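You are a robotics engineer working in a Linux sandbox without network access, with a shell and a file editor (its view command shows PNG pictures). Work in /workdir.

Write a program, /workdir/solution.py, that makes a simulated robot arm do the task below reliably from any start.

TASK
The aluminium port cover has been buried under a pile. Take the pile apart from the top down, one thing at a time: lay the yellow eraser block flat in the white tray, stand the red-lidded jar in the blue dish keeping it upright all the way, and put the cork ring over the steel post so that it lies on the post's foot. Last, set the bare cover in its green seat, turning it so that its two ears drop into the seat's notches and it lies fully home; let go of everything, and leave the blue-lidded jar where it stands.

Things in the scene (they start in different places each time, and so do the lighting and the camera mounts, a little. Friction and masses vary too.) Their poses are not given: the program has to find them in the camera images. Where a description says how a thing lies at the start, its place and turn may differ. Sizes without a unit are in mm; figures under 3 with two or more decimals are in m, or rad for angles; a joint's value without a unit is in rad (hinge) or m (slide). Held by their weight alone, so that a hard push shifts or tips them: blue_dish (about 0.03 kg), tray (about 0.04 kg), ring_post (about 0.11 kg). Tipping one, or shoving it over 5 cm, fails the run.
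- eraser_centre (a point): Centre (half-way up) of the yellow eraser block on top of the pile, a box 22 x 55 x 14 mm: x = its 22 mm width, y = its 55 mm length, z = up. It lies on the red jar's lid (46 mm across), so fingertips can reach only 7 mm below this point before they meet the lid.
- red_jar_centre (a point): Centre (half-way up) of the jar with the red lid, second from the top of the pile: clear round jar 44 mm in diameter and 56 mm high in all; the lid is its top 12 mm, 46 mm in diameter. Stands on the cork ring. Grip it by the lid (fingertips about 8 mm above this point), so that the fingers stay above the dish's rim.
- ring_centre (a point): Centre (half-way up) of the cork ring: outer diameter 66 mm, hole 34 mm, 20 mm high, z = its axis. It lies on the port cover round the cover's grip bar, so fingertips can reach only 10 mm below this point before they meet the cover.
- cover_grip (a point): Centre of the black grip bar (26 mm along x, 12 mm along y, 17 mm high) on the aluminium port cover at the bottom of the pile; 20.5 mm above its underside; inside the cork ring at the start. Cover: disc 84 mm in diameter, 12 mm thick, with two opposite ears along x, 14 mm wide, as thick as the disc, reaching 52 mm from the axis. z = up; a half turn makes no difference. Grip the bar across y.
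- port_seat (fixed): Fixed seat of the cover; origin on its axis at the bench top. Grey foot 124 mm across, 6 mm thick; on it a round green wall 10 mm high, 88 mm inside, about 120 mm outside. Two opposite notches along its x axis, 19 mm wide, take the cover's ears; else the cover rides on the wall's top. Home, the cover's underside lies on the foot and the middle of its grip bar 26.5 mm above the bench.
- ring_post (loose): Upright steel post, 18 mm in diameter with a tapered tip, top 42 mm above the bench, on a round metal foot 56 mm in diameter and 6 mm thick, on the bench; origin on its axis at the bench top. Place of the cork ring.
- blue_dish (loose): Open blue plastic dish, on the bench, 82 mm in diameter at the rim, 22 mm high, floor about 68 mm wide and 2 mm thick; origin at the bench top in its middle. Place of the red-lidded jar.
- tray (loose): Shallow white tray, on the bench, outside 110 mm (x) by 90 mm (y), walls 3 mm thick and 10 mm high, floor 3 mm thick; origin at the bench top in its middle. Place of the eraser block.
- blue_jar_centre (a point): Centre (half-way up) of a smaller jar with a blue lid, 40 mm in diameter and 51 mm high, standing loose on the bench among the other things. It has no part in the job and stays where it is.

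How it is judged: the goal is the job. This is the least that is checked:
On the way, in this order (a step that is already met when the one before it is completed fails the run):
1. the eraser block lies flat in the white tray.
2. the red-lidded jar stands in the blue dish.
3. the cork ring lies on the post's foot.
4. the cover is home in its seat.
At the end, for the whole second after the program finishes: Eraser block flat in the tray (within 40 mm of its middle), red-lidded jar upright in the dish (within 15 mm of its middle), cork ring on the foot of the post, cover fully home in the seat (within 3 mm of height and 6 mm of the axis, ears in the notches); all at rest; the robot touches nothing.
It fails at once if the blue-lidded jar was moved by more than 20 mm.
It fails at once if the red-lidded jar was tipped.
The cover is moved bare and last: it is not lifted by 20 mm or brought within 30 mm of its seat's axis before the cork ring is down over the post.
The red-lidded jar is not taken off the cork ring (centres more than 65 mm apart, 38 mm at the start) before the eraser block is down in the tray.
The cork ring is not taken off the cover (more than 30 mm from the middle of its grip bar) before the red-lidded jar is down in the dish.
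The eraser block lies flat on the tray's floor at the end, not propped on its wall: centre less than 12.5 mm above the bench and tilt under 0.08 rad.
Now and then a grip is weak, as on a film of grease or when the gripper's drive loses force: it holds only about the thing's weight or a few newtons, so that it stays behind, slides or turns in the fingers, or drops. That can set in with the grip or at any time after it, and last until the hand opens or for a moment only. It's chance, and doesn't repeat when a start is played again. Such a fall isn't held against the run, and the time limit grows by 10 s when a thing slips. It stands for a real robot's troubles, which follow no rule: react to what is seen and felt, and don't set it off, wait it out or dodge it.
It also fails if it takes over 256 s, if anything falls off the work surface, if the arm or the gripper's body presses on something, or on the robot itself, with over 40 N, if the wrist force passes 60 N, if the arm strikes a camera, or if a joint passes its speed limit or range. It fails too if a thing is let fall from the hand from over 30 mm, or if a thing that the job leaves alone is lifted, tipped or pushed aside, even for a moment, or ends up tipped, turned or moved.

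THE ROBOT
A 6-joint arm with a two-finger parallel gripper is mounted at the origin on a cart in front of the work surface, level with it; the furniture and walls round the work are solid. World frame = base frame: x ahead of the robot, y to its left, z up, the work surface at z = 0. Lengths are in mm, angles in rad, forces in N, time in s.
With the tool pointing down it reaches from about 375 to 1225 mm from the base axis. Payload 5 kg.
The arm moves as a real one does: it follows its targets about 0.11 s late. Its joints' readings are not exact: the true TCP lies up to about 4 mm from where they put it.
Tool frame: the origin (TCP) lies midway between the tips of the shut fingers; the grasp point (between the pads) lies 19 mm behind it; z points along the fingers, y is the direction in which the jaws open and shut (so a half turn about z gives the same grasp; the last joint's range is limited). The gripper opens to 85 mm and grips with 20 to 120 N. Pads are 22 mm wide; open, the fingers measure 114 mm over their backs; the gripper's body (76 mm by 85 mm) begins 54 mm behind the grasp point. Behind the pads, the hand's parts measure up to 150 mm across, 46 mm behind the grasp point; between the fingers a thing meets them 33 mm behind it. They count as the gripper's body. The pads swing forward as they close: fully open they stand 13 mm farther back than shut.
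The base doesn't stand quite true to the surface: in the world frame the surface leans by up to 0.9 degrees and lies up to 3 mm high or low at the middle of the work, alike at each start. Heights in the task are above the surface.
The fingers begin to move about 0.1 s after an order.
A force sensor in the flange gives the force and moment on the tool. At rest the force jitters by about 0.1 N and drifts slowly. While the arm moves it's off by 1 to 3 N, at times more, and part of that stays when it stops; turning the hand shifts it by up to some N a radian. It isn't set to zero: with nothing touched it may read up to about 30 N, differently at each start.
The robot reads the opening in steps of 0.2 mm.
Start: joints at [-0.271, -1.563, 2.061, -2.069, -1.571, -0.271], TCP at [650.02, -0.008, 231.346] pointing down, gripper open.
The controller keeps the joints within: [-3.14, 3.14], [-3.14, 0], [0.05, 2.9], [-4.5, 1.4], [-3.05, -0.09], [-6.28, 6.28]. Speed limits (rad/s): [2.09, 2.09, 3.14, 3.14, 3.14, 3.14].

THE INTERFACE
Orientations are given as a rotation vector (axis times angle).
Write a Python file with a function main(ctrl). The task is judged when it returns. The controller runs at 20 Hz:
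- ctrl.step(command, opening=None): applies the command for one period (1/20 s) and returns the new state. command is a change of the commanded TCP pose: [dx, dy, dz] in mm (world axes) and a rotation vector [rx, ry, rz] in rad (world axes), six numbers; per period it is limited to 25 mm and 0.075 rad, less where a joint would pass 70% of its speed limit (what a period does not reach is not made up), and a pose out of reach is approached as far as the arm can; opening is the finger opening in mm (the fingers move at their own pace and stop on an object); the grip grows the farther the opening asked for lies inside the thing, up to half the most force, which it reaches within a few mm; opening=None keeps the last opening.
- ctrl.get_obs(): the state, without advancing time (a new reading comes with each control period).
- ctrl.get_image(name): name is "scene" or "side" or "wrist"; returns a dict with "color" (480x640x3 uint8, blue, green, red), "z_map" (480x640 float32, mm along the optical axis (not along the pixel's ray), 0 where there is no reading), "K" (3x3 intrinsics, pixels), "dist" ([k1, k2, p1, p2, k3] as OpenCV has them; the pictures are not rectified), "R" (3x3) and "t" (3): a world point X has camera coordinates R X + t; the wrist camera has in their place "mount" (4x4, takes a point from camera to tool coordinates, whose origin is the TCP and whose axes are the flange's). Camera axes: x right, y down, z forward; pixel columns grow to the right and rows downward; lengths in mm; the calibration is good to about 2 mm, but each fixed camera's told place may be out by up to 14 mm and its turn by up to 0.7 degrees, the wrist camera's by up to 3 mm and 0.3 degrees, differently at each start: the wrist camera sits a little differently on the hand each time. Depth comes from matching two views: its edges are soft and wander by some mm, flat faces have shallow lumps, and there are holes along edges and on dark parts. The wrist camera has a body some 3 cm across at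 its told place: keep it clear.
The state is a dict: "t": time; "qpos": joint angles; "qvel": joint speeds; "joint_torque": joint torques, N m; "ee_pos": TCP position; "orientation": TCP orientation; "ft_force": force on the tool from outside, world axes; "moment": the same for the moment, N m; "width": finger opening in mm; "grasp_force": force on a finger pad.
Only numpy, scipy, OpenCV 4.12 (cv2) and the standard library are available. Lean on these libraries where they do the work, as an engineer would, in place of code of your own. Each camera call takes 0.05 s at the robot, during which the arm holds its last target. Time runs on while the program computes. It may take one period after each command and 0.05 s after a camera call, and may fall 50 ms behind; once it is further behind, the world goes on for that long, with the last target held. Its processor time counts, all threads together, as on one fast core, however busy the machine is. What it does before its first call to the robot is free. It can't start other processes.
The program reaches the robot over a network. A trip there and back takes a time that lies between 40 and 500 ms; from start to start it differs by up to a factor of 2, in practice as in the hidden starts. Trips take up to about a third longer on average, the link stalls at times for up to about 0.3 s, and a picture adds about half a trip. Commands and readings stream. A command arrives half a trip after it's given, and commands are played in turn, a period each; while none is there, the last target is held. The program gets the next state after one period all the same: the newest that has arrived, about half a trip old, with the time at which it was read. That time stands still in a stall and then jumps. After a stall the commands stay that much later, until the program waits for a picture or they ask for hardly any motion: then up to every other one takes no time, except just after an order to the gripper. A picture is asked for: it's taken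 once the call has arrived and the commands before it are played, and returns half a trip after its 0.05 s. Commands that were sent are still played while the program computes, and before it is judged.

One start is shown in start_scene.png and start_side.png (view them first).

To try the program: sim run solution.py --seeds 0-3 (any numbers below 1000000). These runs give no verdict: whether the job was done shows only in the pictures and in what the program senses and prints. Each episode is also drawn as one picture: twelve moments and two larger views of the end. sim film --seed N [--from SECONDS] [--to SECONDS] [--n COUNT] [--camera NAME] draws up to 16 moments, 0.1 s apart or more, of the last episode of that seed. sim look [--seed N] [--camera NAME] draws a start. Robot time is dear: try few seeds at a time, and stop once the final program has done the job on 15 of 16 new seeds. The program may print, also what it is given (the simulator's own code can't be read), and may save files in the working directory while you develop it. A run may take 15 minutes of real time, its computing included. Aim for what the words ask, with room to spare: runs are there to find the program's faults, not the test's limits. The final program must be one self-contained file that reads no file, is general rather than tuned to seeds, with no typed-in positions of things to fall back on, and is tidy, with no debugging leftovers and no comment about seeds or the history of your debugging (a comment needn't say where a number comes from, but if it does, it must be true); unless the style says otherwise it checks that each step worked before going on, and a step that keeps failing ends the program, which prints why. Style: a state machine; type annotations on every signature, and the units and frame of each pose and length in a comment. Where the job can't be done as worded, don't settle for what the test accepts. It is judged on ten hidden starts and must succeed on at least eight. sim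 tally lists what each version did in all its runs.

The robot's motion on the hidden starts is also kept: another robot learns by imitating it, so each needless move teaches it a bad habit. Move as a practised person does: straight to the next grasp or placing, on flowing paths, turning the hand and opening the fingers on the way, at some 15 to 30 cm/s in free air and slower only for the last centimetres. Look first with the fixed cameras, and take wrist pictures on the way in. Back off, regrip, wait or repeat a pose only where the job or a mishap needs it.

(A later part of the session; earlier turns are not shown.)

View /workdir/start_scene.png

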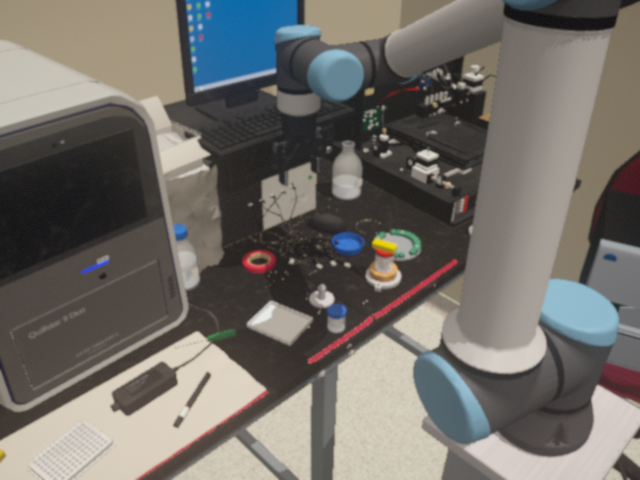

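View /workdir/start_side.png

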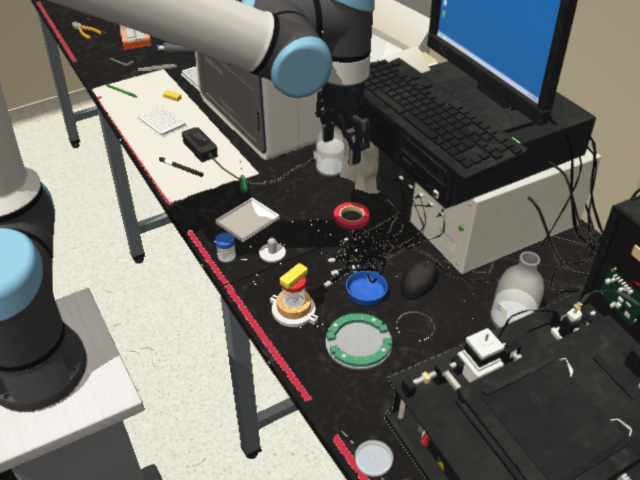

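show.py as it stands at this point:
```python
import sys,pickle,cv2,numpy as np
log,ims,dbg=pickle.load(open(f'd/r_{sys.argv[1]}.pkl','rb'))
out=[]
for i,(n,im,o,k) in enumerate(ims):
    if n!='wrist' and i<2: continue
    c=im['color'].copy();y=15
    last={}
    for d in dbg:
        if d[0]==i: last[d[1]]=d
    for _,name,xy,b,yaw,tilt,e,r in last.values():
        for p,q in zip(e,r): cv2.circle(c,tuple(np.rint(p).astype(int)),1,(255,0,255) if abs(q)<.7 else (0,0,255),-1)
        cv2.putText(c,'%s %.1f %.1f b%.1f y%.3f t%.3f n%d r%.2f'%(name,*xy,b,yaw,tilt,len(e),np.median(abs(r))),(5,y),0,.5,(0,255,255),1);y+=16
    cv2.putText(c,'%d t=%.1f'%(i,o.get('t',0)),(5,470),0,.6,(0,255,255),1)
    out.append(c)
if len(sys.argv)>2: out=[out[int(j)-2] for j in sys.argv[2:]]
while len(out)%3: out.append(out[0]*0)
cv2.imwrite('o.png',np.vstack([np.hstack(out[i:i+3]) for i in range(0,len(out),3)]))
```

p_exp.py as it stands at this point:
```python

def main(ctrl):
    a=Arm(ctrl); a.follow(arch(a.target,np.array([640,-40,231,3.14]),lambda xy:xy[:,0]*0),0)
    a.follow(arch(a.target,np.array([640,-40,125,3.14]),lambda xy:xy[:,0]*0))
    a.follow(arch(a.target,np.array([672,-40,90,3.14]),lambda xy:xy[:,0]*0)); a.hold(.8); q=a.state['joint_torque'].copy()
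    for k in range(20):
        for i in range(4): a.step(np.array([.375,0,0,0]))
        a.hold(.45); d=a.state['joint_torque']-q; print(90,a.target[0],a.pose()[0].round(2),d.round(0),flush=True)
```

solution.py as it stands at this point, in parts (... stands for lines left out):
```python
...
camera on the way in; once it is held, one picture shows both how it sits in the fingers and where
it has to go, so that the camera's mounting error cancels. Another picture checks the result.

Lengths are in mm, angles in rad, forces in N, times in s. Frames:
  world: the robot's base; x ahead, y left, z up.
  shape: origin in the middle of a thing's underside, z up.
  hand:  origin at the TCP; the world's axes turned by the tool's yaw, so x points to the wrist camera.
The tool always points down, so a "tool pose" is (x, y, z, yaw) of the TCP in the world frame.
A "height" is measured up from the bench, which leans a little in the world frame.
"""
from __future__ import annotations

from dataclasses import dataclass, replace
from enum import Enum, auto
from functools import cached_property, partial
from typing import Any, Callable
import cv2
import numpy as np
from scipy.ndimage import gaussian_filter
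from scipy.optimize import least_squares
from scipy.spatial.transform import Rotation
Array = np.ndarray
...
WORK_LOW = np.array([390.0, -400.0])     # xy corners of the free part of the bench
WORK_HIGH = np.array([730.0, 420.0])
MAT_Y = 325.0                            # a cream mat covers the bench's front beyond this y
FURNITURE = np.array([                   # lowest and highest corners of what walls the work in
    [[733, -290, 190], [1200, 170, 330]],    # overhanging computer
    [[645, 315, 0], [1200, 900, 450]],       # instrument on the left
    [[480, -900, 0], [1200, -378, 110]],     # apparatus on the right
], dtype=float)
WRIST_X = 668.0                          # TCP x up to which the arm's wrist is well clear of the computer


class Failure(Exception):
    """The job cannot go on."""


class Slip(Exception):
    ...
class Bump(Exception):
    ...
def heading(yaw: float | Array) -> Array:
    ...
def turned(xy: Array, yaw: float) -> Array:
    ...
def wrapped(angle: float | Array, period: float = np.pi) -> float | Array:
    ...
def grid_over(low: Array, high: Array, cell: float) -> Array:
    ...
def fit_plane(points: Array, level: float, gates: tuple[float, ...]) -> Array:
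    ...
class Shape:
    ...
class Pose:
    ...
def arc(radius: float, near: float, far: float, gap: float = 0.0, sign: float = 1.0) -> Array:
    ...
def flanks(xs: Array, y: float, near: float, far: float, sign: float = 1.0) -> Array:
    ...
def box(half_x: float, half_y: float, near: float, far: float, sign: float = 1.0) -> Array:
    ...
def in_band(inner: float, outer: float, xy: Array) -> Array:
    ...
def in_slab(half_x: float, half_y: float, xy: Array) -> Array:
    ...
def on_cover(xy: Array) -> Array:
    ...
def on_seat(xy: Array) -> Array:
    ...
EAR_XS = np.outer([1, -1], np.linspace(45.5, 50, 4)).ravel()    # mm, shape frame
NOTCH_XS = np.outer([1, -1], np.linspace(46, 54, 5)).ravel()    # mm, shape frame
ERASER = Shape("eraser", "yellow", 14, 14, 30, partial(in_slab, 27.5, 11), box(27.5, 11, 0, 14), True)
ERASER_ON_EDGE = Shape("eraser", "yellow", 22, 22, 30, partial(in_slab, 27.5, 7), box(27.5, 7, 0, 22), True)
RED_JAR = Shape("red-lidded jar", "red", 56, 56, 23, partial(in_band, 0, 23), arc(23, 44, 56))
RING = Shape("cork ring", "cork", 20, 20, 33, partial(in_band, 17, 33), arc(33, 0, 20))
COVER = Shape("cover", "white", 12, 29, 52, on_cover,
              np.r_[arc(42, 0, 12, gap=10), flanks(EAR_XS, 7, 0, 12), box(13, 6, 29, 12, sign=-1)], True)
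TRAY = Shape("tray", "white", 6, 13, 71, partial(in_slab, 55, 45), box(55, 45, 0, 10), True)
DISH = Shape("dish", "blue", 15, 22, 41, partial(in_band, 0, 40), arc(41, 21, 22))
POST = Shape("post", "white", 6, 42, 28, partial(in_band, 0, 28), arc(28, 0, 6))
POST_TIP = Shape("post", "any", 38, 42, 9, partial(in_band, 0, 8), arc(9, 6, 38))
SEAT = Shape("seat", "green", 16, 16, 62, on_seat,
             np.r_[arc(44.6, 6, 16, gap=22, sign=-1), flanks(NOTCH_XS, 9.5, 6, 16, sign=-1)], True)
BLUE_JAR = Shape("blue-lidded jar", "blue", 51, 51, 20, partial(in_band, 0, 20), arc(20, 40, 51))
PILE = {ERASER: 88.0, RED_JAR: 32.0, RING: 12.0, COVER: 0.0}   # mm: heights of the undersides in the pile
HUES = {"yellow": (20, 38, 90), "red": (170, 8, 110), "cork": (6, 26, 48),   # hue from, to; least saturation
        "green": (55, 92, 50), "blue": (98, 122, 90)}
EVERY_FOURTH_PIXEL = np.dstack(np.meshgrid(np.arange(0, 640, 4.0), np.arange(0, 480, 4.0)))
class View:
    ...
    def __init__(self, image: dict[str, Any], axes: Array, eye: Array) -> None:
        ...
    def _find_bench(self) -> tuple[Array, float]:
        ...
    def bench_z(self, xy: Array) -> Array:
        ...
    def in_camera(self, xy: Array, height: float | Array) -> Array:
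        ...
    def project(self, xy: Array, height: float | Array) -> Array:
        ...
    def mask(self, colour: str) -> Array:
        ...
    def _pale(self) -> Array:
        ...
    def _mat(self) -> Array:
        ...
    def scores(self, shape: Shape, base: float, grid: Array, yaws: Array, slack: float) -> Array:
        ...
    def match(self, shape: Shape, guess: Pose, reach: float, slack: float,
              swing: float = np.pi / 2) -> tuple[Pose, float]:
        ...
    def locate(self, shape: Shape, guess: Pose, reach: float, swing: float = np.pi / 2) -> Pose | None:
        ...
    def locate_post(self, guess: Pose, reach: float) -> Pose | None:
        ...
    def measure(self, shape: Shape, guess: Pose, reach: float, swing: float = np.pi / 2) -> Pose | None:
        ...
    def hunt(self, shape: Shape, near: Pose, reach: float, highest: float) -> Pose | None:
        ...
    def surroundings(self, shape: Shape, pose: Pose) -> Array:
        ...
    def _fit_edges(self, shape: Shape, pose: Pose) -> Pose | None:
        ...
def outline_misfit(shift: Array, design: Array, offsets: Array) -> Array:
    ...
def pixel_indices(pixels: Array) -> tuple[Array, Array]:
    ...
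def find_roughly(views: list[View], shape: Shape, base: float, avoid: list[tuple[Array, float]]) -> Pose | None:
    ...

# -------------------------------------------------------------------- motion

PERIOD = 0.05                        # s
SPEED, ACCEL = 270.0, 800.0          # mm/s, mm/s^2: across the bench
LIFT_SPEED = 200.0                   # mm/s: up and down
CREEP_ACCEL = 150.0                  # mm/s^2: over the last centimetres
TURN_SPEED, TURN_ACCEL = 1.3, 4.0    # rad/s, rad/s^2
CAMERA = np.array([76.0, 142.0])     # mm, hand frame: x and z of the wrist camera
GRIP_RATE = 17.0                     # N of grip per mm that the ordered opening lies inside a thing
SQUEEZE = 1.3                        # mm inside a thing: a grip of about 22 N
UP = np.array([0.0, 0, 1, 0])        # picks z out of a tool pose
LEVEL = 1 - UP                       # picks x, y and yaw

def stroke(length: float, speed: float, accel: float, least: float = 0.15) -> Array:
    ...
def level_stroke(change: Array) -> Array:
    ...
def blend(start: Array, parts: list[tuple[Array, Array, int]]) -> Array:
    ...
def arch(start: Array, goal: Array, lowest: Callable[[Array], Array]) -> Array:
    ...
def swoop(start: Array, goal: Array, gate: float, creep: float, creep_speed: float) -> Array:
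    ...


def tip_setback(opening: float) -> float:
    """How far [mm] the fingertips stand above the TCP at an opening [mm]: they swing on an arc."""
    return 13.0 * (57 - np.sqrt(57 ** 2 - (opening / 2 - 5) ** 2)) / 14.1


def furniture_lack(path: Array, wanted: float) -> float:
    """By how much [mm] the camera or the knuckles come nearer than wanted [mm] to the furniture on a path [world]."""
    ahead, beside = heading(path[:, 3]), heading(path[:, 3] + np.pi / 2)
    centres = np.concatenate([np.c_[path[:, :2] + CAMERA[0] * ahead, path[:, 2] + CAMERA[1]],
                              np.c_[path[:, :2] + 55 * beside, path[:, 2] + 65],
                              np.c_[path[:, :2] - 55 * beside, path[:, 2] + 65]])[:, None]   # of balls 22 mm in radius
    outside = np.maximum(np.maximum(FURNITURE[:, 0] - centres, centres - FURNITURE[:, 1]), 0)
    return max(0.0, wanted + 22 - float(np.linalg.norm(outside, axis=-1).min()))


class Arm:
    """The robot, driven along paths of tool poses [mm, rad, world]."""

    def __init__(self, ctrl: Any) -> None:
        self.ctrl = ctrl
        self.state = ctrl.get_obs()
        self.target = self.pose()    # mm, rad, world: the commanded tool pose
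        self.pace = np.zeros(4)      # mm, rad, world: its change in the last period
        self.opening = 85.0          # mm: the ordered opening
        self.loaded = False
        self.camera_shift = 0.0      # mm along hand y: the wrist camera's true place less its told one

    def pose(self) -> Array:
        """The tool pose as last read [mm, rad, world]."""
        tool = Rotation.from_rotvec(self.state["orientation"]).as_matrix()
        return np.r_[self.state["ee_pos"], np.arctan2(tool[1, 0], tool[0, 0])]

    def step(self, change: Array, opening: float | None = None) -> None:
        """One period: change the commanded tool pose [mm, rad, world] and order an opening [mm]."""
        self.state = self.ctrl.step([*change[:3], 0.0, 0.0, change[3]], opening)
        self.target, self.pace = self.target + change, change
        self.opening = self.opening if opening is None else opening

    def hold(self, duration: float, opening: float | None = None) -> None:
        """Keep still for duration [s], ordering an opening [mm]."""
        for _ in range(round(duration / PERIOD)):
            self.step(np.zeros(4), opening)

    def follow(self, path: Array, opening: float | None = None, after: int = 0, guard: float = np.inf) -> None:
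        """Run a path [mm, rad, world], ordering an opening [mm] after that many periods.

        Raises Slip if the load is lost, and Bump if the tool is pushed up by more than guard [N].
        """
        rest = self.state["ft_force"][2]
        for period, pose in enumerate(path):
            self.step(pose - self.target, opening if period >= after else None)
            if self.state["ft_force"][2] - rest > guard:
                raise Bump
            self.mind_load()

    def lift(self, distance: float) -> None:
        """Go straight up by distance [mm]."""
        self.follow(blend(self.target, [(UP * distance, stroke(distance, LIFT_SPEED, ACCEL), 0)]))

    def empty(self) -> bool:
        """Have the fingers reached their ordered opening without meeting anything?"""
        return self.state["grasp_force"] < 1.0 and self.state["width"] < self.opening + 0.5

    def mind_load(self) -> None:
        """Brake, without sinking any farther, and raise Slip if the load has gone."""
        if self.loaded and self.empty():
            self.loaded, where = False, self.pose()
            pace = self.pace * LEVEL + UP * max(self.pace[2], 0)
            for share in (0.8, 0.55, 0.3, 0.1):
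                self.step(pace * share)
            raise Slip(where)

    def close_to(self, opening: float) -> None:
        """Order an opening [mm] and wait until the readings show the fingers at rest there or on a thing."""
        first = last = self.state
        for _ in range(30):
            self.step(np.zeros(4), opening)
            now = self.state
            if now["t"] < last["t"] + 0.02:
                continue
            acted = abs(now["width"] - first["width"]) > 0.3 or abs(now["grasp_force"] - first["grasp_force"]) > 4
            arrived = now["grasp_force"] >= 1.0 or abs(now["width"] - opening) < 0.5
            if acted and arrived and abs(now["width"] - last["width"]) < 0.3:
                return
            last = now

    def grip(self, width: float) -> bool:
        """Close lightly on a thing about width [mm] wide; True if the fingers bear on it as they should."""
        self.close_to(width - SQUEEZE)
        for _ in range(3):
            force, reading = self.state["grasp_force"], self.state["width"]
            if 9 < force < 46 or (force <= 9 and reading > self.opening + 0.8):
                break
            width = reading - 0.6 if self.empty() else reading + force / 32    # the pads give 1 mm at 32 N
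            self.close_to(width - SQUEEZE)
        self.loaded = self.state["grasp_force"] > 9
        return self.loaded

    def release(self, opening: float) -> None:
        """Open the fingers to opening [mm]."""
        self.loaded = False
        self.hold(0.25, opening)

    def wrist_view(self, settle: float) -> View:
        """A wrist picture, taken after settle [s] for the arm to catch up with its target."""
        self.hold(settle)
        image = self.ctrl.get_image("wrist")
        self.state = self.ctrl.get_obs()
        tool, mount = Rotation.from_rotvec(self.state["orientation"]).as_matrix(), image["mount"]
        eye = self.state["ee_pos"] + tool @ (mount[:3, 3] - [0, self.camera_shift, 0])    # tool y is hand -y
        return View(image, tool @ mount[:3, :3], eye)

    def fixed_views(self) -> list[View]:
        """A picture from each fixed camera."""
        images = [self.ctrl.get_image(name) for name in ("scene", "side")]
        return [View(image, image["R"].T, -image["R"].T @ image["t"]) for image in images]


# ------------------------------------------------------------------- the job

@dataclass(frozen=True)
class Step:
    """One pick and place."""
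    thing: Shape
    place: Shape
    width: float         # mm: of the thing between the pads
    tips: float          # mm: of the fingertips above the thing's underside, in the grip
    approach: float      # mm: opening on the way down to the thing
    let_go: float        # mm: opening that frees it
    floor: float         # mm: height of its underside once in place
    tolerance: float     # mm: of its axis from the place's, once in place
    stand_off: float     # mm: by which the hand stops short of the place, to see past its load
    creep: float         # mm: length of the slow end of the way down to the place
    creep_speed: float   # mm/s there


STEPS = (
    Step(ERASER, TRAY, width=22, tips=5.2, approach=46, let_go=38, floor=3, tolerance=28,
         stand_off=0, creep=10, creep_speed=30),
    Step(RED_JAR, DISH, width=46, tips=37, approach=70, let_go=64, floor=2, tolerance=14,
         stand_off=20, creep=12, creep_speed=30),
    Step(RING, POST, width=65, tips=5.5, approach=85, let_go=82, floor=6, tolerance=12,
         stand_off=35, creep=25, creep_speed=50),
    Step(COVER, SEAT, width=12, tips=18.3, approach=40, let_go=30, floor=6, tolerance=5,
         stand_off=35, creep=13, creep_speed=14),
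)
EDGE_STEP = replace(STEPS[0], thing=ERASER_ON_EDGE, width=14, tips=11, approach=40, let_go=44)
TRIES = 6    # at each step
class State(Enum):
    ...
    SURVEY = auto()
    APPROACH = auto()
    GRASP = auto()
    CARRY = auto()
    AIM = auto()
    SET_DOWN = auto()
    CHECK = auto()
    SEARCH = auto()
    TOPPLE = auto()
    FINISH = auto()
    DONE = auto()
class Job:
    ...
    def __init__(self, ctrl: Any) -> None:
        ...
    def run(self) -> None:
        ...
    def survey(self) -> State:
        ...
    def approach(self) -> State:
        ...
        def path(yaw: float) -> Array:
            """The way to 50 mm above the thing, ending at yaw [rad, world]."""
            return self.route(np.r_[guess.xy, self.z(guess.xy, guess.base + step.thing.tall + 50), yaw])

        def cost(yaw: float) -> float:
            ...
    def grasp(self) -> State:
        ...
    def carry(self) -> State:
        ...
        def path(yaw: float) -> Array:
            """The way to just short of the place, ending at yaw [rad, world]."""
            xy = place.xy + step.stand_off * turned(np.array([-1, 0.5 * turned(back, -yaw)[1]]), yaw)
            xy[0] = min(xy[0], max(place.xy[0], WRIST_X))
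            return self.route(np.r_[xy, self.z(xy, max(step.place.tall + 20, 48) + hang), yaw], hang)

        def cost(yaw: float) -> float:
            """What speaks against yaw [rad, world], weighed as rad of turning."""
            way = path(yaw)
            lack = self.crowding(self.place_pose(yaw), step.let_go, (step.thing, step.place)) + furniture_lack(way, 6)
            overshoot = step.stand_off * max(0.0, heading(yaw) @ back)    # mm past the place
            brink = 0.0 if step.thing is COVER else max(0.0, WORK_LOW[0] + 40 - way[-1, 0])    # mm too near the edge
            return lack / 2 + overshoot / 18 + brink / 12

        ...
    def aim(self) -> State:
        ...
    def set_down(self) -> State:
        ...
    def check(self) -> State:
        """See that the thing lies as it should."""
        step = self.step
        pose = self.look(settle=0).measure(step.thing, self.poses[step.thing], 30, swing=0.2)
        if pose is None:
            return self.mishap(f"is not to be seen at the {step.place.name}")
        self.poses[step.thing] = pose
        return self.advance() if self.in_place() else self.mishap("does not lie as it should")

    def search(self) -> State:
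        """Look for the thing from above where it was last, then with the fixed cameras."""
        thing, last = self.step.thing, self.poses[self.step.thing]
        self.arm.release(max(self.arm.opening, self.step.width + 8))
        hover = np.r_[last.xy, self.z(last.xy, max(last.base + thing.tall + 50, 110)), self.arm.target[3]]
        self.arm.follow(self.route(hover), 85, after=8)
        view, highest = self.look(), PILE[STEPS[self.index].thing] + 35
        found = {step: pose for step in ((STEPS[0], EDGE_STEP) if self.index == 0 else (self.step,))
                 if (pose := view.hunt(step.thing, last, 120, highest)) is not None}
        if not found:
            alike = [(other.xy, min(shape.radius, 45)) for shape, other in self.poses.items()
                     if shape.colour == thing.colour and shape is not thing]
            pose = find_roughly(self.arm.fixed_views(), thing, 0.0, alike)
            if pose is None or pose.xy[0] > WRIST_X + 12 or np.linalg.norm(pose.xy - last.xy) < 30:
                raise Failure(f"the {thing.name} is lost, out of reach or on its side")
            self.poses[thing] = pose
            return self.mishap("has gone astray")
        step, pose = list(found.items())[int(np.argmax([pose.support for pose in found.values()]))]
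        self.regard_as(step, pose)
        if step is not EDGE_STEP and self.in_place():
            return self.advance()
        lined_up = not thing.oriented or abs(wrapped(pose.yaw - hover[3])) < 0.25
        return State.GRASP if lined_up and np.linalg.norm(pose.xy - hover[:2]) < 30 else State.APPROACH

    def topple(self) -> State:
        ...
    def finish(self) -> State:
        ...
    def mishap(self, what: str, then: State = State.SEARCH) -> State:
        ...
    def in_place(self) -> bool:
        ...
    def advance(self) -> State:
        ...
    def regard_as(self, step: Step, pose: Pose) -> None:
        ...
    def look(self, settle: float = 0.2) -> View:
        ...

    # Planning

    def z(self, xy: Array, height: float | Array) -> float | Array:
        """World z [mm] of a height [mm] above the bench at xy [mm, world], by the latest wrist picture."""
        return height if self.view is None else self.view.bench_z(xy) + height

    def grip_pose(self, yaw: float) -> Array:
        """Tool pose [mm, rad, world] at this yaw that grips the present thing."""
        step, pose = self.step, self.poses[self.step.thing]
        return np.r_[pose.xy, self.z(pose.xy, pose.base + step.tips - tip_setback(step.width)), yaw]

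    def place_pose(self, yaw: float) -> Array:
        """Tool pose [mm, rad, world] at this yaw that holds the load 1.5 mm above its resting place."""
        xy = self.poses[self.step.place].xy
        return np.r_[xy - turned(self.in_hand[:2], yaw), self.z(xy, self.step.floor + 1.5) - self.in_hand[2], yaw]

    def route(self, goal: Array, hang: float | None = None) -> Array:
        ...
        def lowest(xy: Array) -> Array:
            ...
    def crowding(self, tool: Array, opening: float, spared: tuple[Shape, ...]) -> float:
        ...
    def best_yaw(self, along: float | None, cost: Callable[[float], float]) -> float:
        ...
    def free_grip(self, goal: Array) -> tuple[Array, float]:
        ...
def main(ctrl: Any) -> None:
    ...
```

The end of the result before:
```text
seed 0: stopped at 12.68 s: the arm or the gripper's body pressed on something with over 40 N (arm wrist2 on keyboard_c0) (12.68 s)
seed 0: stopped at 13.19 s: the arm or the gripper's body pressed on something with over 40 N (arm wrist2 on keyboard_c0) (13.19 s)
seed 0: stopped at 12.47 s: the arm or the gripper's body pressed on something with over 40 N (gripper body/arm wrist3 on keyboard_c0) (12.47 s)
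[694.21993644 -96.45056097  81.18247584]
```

```bash
cd /workdir; sed -i 's/,flush=True//' dev3.py; python3 - <<'E'
s=open('dev3.py').read()
s=s.replace("672,-40,90","672,-40,30").replace("    for k in range(20):\n        for i in range(4): a.step(np.array([.375","    for k in range(20):\n        for i in range(4): a.step(np.array([.375")
open('dev3.py','w').write(s)
E
sim run dev3.py --seeds 0-0; python3 show.py 646930; python3 - <<'E'
import pickle,numpy as np
from solution import *
log,ims,dbg=pickle.load(open('/workdir/d/r_646930.pkl','rb'))
vs=[View(im,im['R'].T,-im['R'].T@im['t']) for _,im,_,_ in ims[:2]]
print(find_roughly(vs,DISH,0,[]).xy,find_roughly(vs,ERASER,88,[]).xy,[d[1:3] for d in dbg][:2])
E
```

```text
seed 0: stopped at 13.29 s: the arm or the gripper's body pressed on something with over 40 N (arm wrist2 on keyboard_c0) (13.29 s)
  peaks (forces smoothed over 0.04 s; joint_speed as a share of its limit): {'wrist_N': 1.97, 'joint_speed': 0.42}
  printed:
    90 673.5 673.15 [-0. -1.  0. -0.  0.  0.]
    90 675.0 674.65 [-0. -1.  0. -0. -0. -0.]
    90 676.5 676.12 [-0. -1.  0. -0. -0.  0.]
    90 678.0 677.55 [-0. -1.  0. -0.  0. -0.]
    90 679.5 679.24 [-0. -2.  0. -0.  0. -0.]
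    90 681.0 680.81 [-0. -2.  0. -0. -0.  0.]
    90 682.5 681.86 [ 0. -1. -0. -0.  0. -0.]
    90 684.0 683.86 [-0. -2.  0. -0. -0.  0.]
    90 685.5 685.34 [-0. -2.  0. -0. -0.  0.]
    90 687.0 686.19 [ 0. -2. -0. -0.  0.  0.]
    90 688.5 688.1 [-0. -3.  0. -0.  0. -0.]
    90 690.0 689.16 [ 3.  6. -8.  1. -0.  0.]
seed 0 drawn, picture: /workdir/pics/film_95_0.png
1 run
[ 681.6818478  -110.13181522] [642.71989157 184.09990964] [('eraser', array([655.16704917, 189.27075726])), ('eraser', array([655.2774743 , 189.28914779]))]
```

```bash
cd /workdir; python3 - <<'E'
s=open('solution.py').read()
def rep(a,b):
    global s
    assert s.count(a)==1,a
    s=s.replace(a,b)
rep("WRIST_X = 668.0                          # TCP x up to which the arm's wrist is well clear of the computer","WRIST_X = 676.0                          # TCP x up to which the upright hand's wrist is clear of the computer")
rep('''The tool always points down, so a "tool pose" is (x, y, z, yaw) of the TCP in the world frame.''','''The tool points down (but see lean), so a "tool pose" is (x, y, z, yaw) of the TCP in the world frame.''')
rep("TURN_ACCEL = 1.3, 4.0 ","TURN_ACCEL = 1.2, 4.0 ")
rep('''def furniture_lack(''','''def lean(x: float) -> float:
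    """Angle [rad] by which the hand leans back with its TCP at x [mm, world], to keep the wrist off the computer."""
    return max(0.0, x - WRIST_X) / 220


def attitude(tool: Array) -> Rotation:
    """The hand's rotation in the world frame at a tool pose [mm, rad, world]."""
    return Rotation.from_euler("zy", [tool[3], -lean(tool[0])])


def furniture_lack(''')
rep('''        self.state = self.ctrl.step([*change[:3], 0.0, 0.0, change[3]], opening)
''','''        turn = attitude(self.target + change) * attitude(self.target).inv()
        self.state = self.ctrl.step([*change[:3], *turn.as_rotvec()], opening)
''')
rep('''            return self.route(np.r_[guess.xy, self.z(guess.xy, guess.base + step.thing.tall + 50), yaw])''','''            return self.route(self.look_pose(guess.xy, guess.base + step.thing.tall + 50, yaw))''')
rep('''        hover = np.r_[last.xy, self.z(last.xy, max(last.base + thing.tall + 50, 110)), self.arm.target[3]]
''','''        hover = self.look_pose(last.xy, max(last.base + thing.tall + 50, 110), self.arm.target[3])
        hover[0] = min(hover[0], WRIST_X + 20 - CAMERA[0] * np.cos(hover[3]))    # the camera stays off the computer too
''')
rep('''    def grip_pose(''','''    def look_pose(self, xy: Array, height: float, yaw: float) -> Array:
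        """Tool pose [mm, rad, world] at a height [mm] over xy, or as near as the open hand clears the computer."""
        return np.r_[min(xy[0], WRIST_X - 24), xy[1], self.z(xy, height), yaw]

    def grip_pose(''')
rep("            xy[0] = min(xy[0], max(place.xy[0], WRIST_X))\n","            xy[0] = min(xy[0], WRIST_X + (14 if step.place is SEAT else 0))\n")
rep('''            return lack / 2 + overshoot / 18 + brink / 12
''','''            blind = max(0.0, step.stand_off - heading(yaw) @ (place.xy - way[-1, :2]))    # mm of stand-off lost
            return lack / 2 + overshoot / 18 + brink / 12 + blind / 10
''')
rep('''        xy = self.poses[self.step.place].xy
        return np.r_[xy - turned(self.in_hand[:2], yaw), self.z(xy, self.step.floor + 1.5) - self.in_hand[2], yaw]
''','''        step = self.step
        xy = self.poses[step.place].xy - turned(self.in_hand[:2], yaw)
        xy[0] -= np.clip(xy[0] - WRIST_X, 0, step.leeway)
        dip = step.thing.radius * max(0.0, lean(xy[0]) - lean(self.arm.target[0]))    # mm: of the load's rim
        return np.r_[xy, self.z(xy, step.floor + 1.5 + dip) - self.in_hand[2], yaw]
''')
rep("    stand_off: float  ","    leeway: float        # mm: by which it may be set off centre, where the computer is in the way\n    stand_off: float  ")
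for so,lw in [("0, creep=10",9),("20, creep=12",6),("35, creep=25",2),("35, creep=13",0)]:
    rep("         stand_off="+so,"         leeway=%d, stand_off="%lw+so)
rep("pose.xy[0] > WRIST_X + 12 or ","pose.xy[0] > WRIST_X + 25 or ")
rep('''            return self.advance()
        lined_up''','''            return self.advance()
        if pose.xy[0] > WRIST_X + 25:
            raise Failure(f"the {thing.name} has come to lie out of reach")
        lined_up''')
rep("pose is None or pose.xy[0] > WRIST_X + 25 or np","pose is None or np")
rep("is lost, out of reach or on its side","is lost or has fallen over")
open('solution.py','w').write(s)
E
cat > p_exp.py <<'E'

def main(ctrl):
    j=Job(ctrl); j.survey(); print(' '.join('%s(%d,%d)%s'%(s.name[:4],*p.xy,'!!!' if p.xy[0]>655 and p.xy[1]<190 and s is not BLUE_JAR else '') for s,p in j.poses.items() if s not in (RED_JAR,RING,COVER)))
E
cat solution.py p_exp.py > dev3.py; sim run dev3.py --seeds 2000-2059 | grep -E "^seed.*(ran|stop)|eras" | paste - - | sed 's/: ran.*computed)//' | grep -E '!!!|stop|Fail'; cat solution.py p_mon.py p_dbg.py > dev.py; sim run dev.py --seeds 1007-1007; python3 show.py 646930 5 6 7
```

View /workdir/o.png

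```text
seed 2002	    eras(600,-287) seat(541,127) dish(447,-63) blue(442,-279) tray(446,281) post(676,189)!!!
seed 2006	    eras(610,-278) seat(505,184) dish(691,179)!!! blue(449,288) tray(552,-38) post(472,-376)
seed 2020	    eras(670,-81)!!! seat(474,-289) dish(664,198) blue(433,321) tray(490,41) post(558,-151)
seed 2025	    eras(476,295) seat(574,97) dish(496,-24) blue(443,-301) tray(519,-151) post(685,-94)!!!
seed 2027	    eras(520,-154) seat(465,86) dish(583,188) blue(447,303) tray(665,-269)!!! post(576,-40)
seed 2037	    eras(522,102) seat(530,-149) dish(661,177)!!! blue(450,287) tray(560,-302) post(449,-242)
seed 2045	    eras(509,-109) seat(562,99) dish(469,251) blue(654,206) tray(669,-258)!!! post(523,-280)
seed 1007: ran (37.36 s, 0.73 s of it while the program computed)
  peaks (forces smoothed over 0.04 s; joint_speed as a share of its limit): {'wrist_N': 13.32, 'joint_speed': 0.49}
  printed:
      aim eras [0.3 0.7] slid 0.5 g 22 place [453.  -6.] [-7. -0.] 0.05 sup 0.81 yaw -2.9 | chk [-0.  1.] 0.6 0.005 sup 0.93
      aim red- [ 0.3 -0.2] slid 0.6 g 21 place [683. -94.] [-12.  11.] 0.00 sup 0.61 yaw -2.9 | chk [-5.4  0.4] 0.1 0.005 sup 0.92
       tip [-1.9  1.2] 0.88
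      aim cork [1.3 0.1] slid 1.3 g 34 place [573.  -8.] [-3. -0.] 0.00 sup 0.83 yaw -2.9 | chk [ 0.2 -0. ] 0.4 0.004 sup 1.00
      aim cove [-0.7 -0.3] slid 0.4 g 24 place [ 578. -169.] [-4. -2.] -0.01 sup 0.66 yaw -0.1 | chk [ 1.8 -0.1] 0.5 0.001 sup 0.72
    Done: everything is in its place.
    tag 646930
seed 1007 drawn, picture: /workdir/pics/film_156_1007.png
1 run
```

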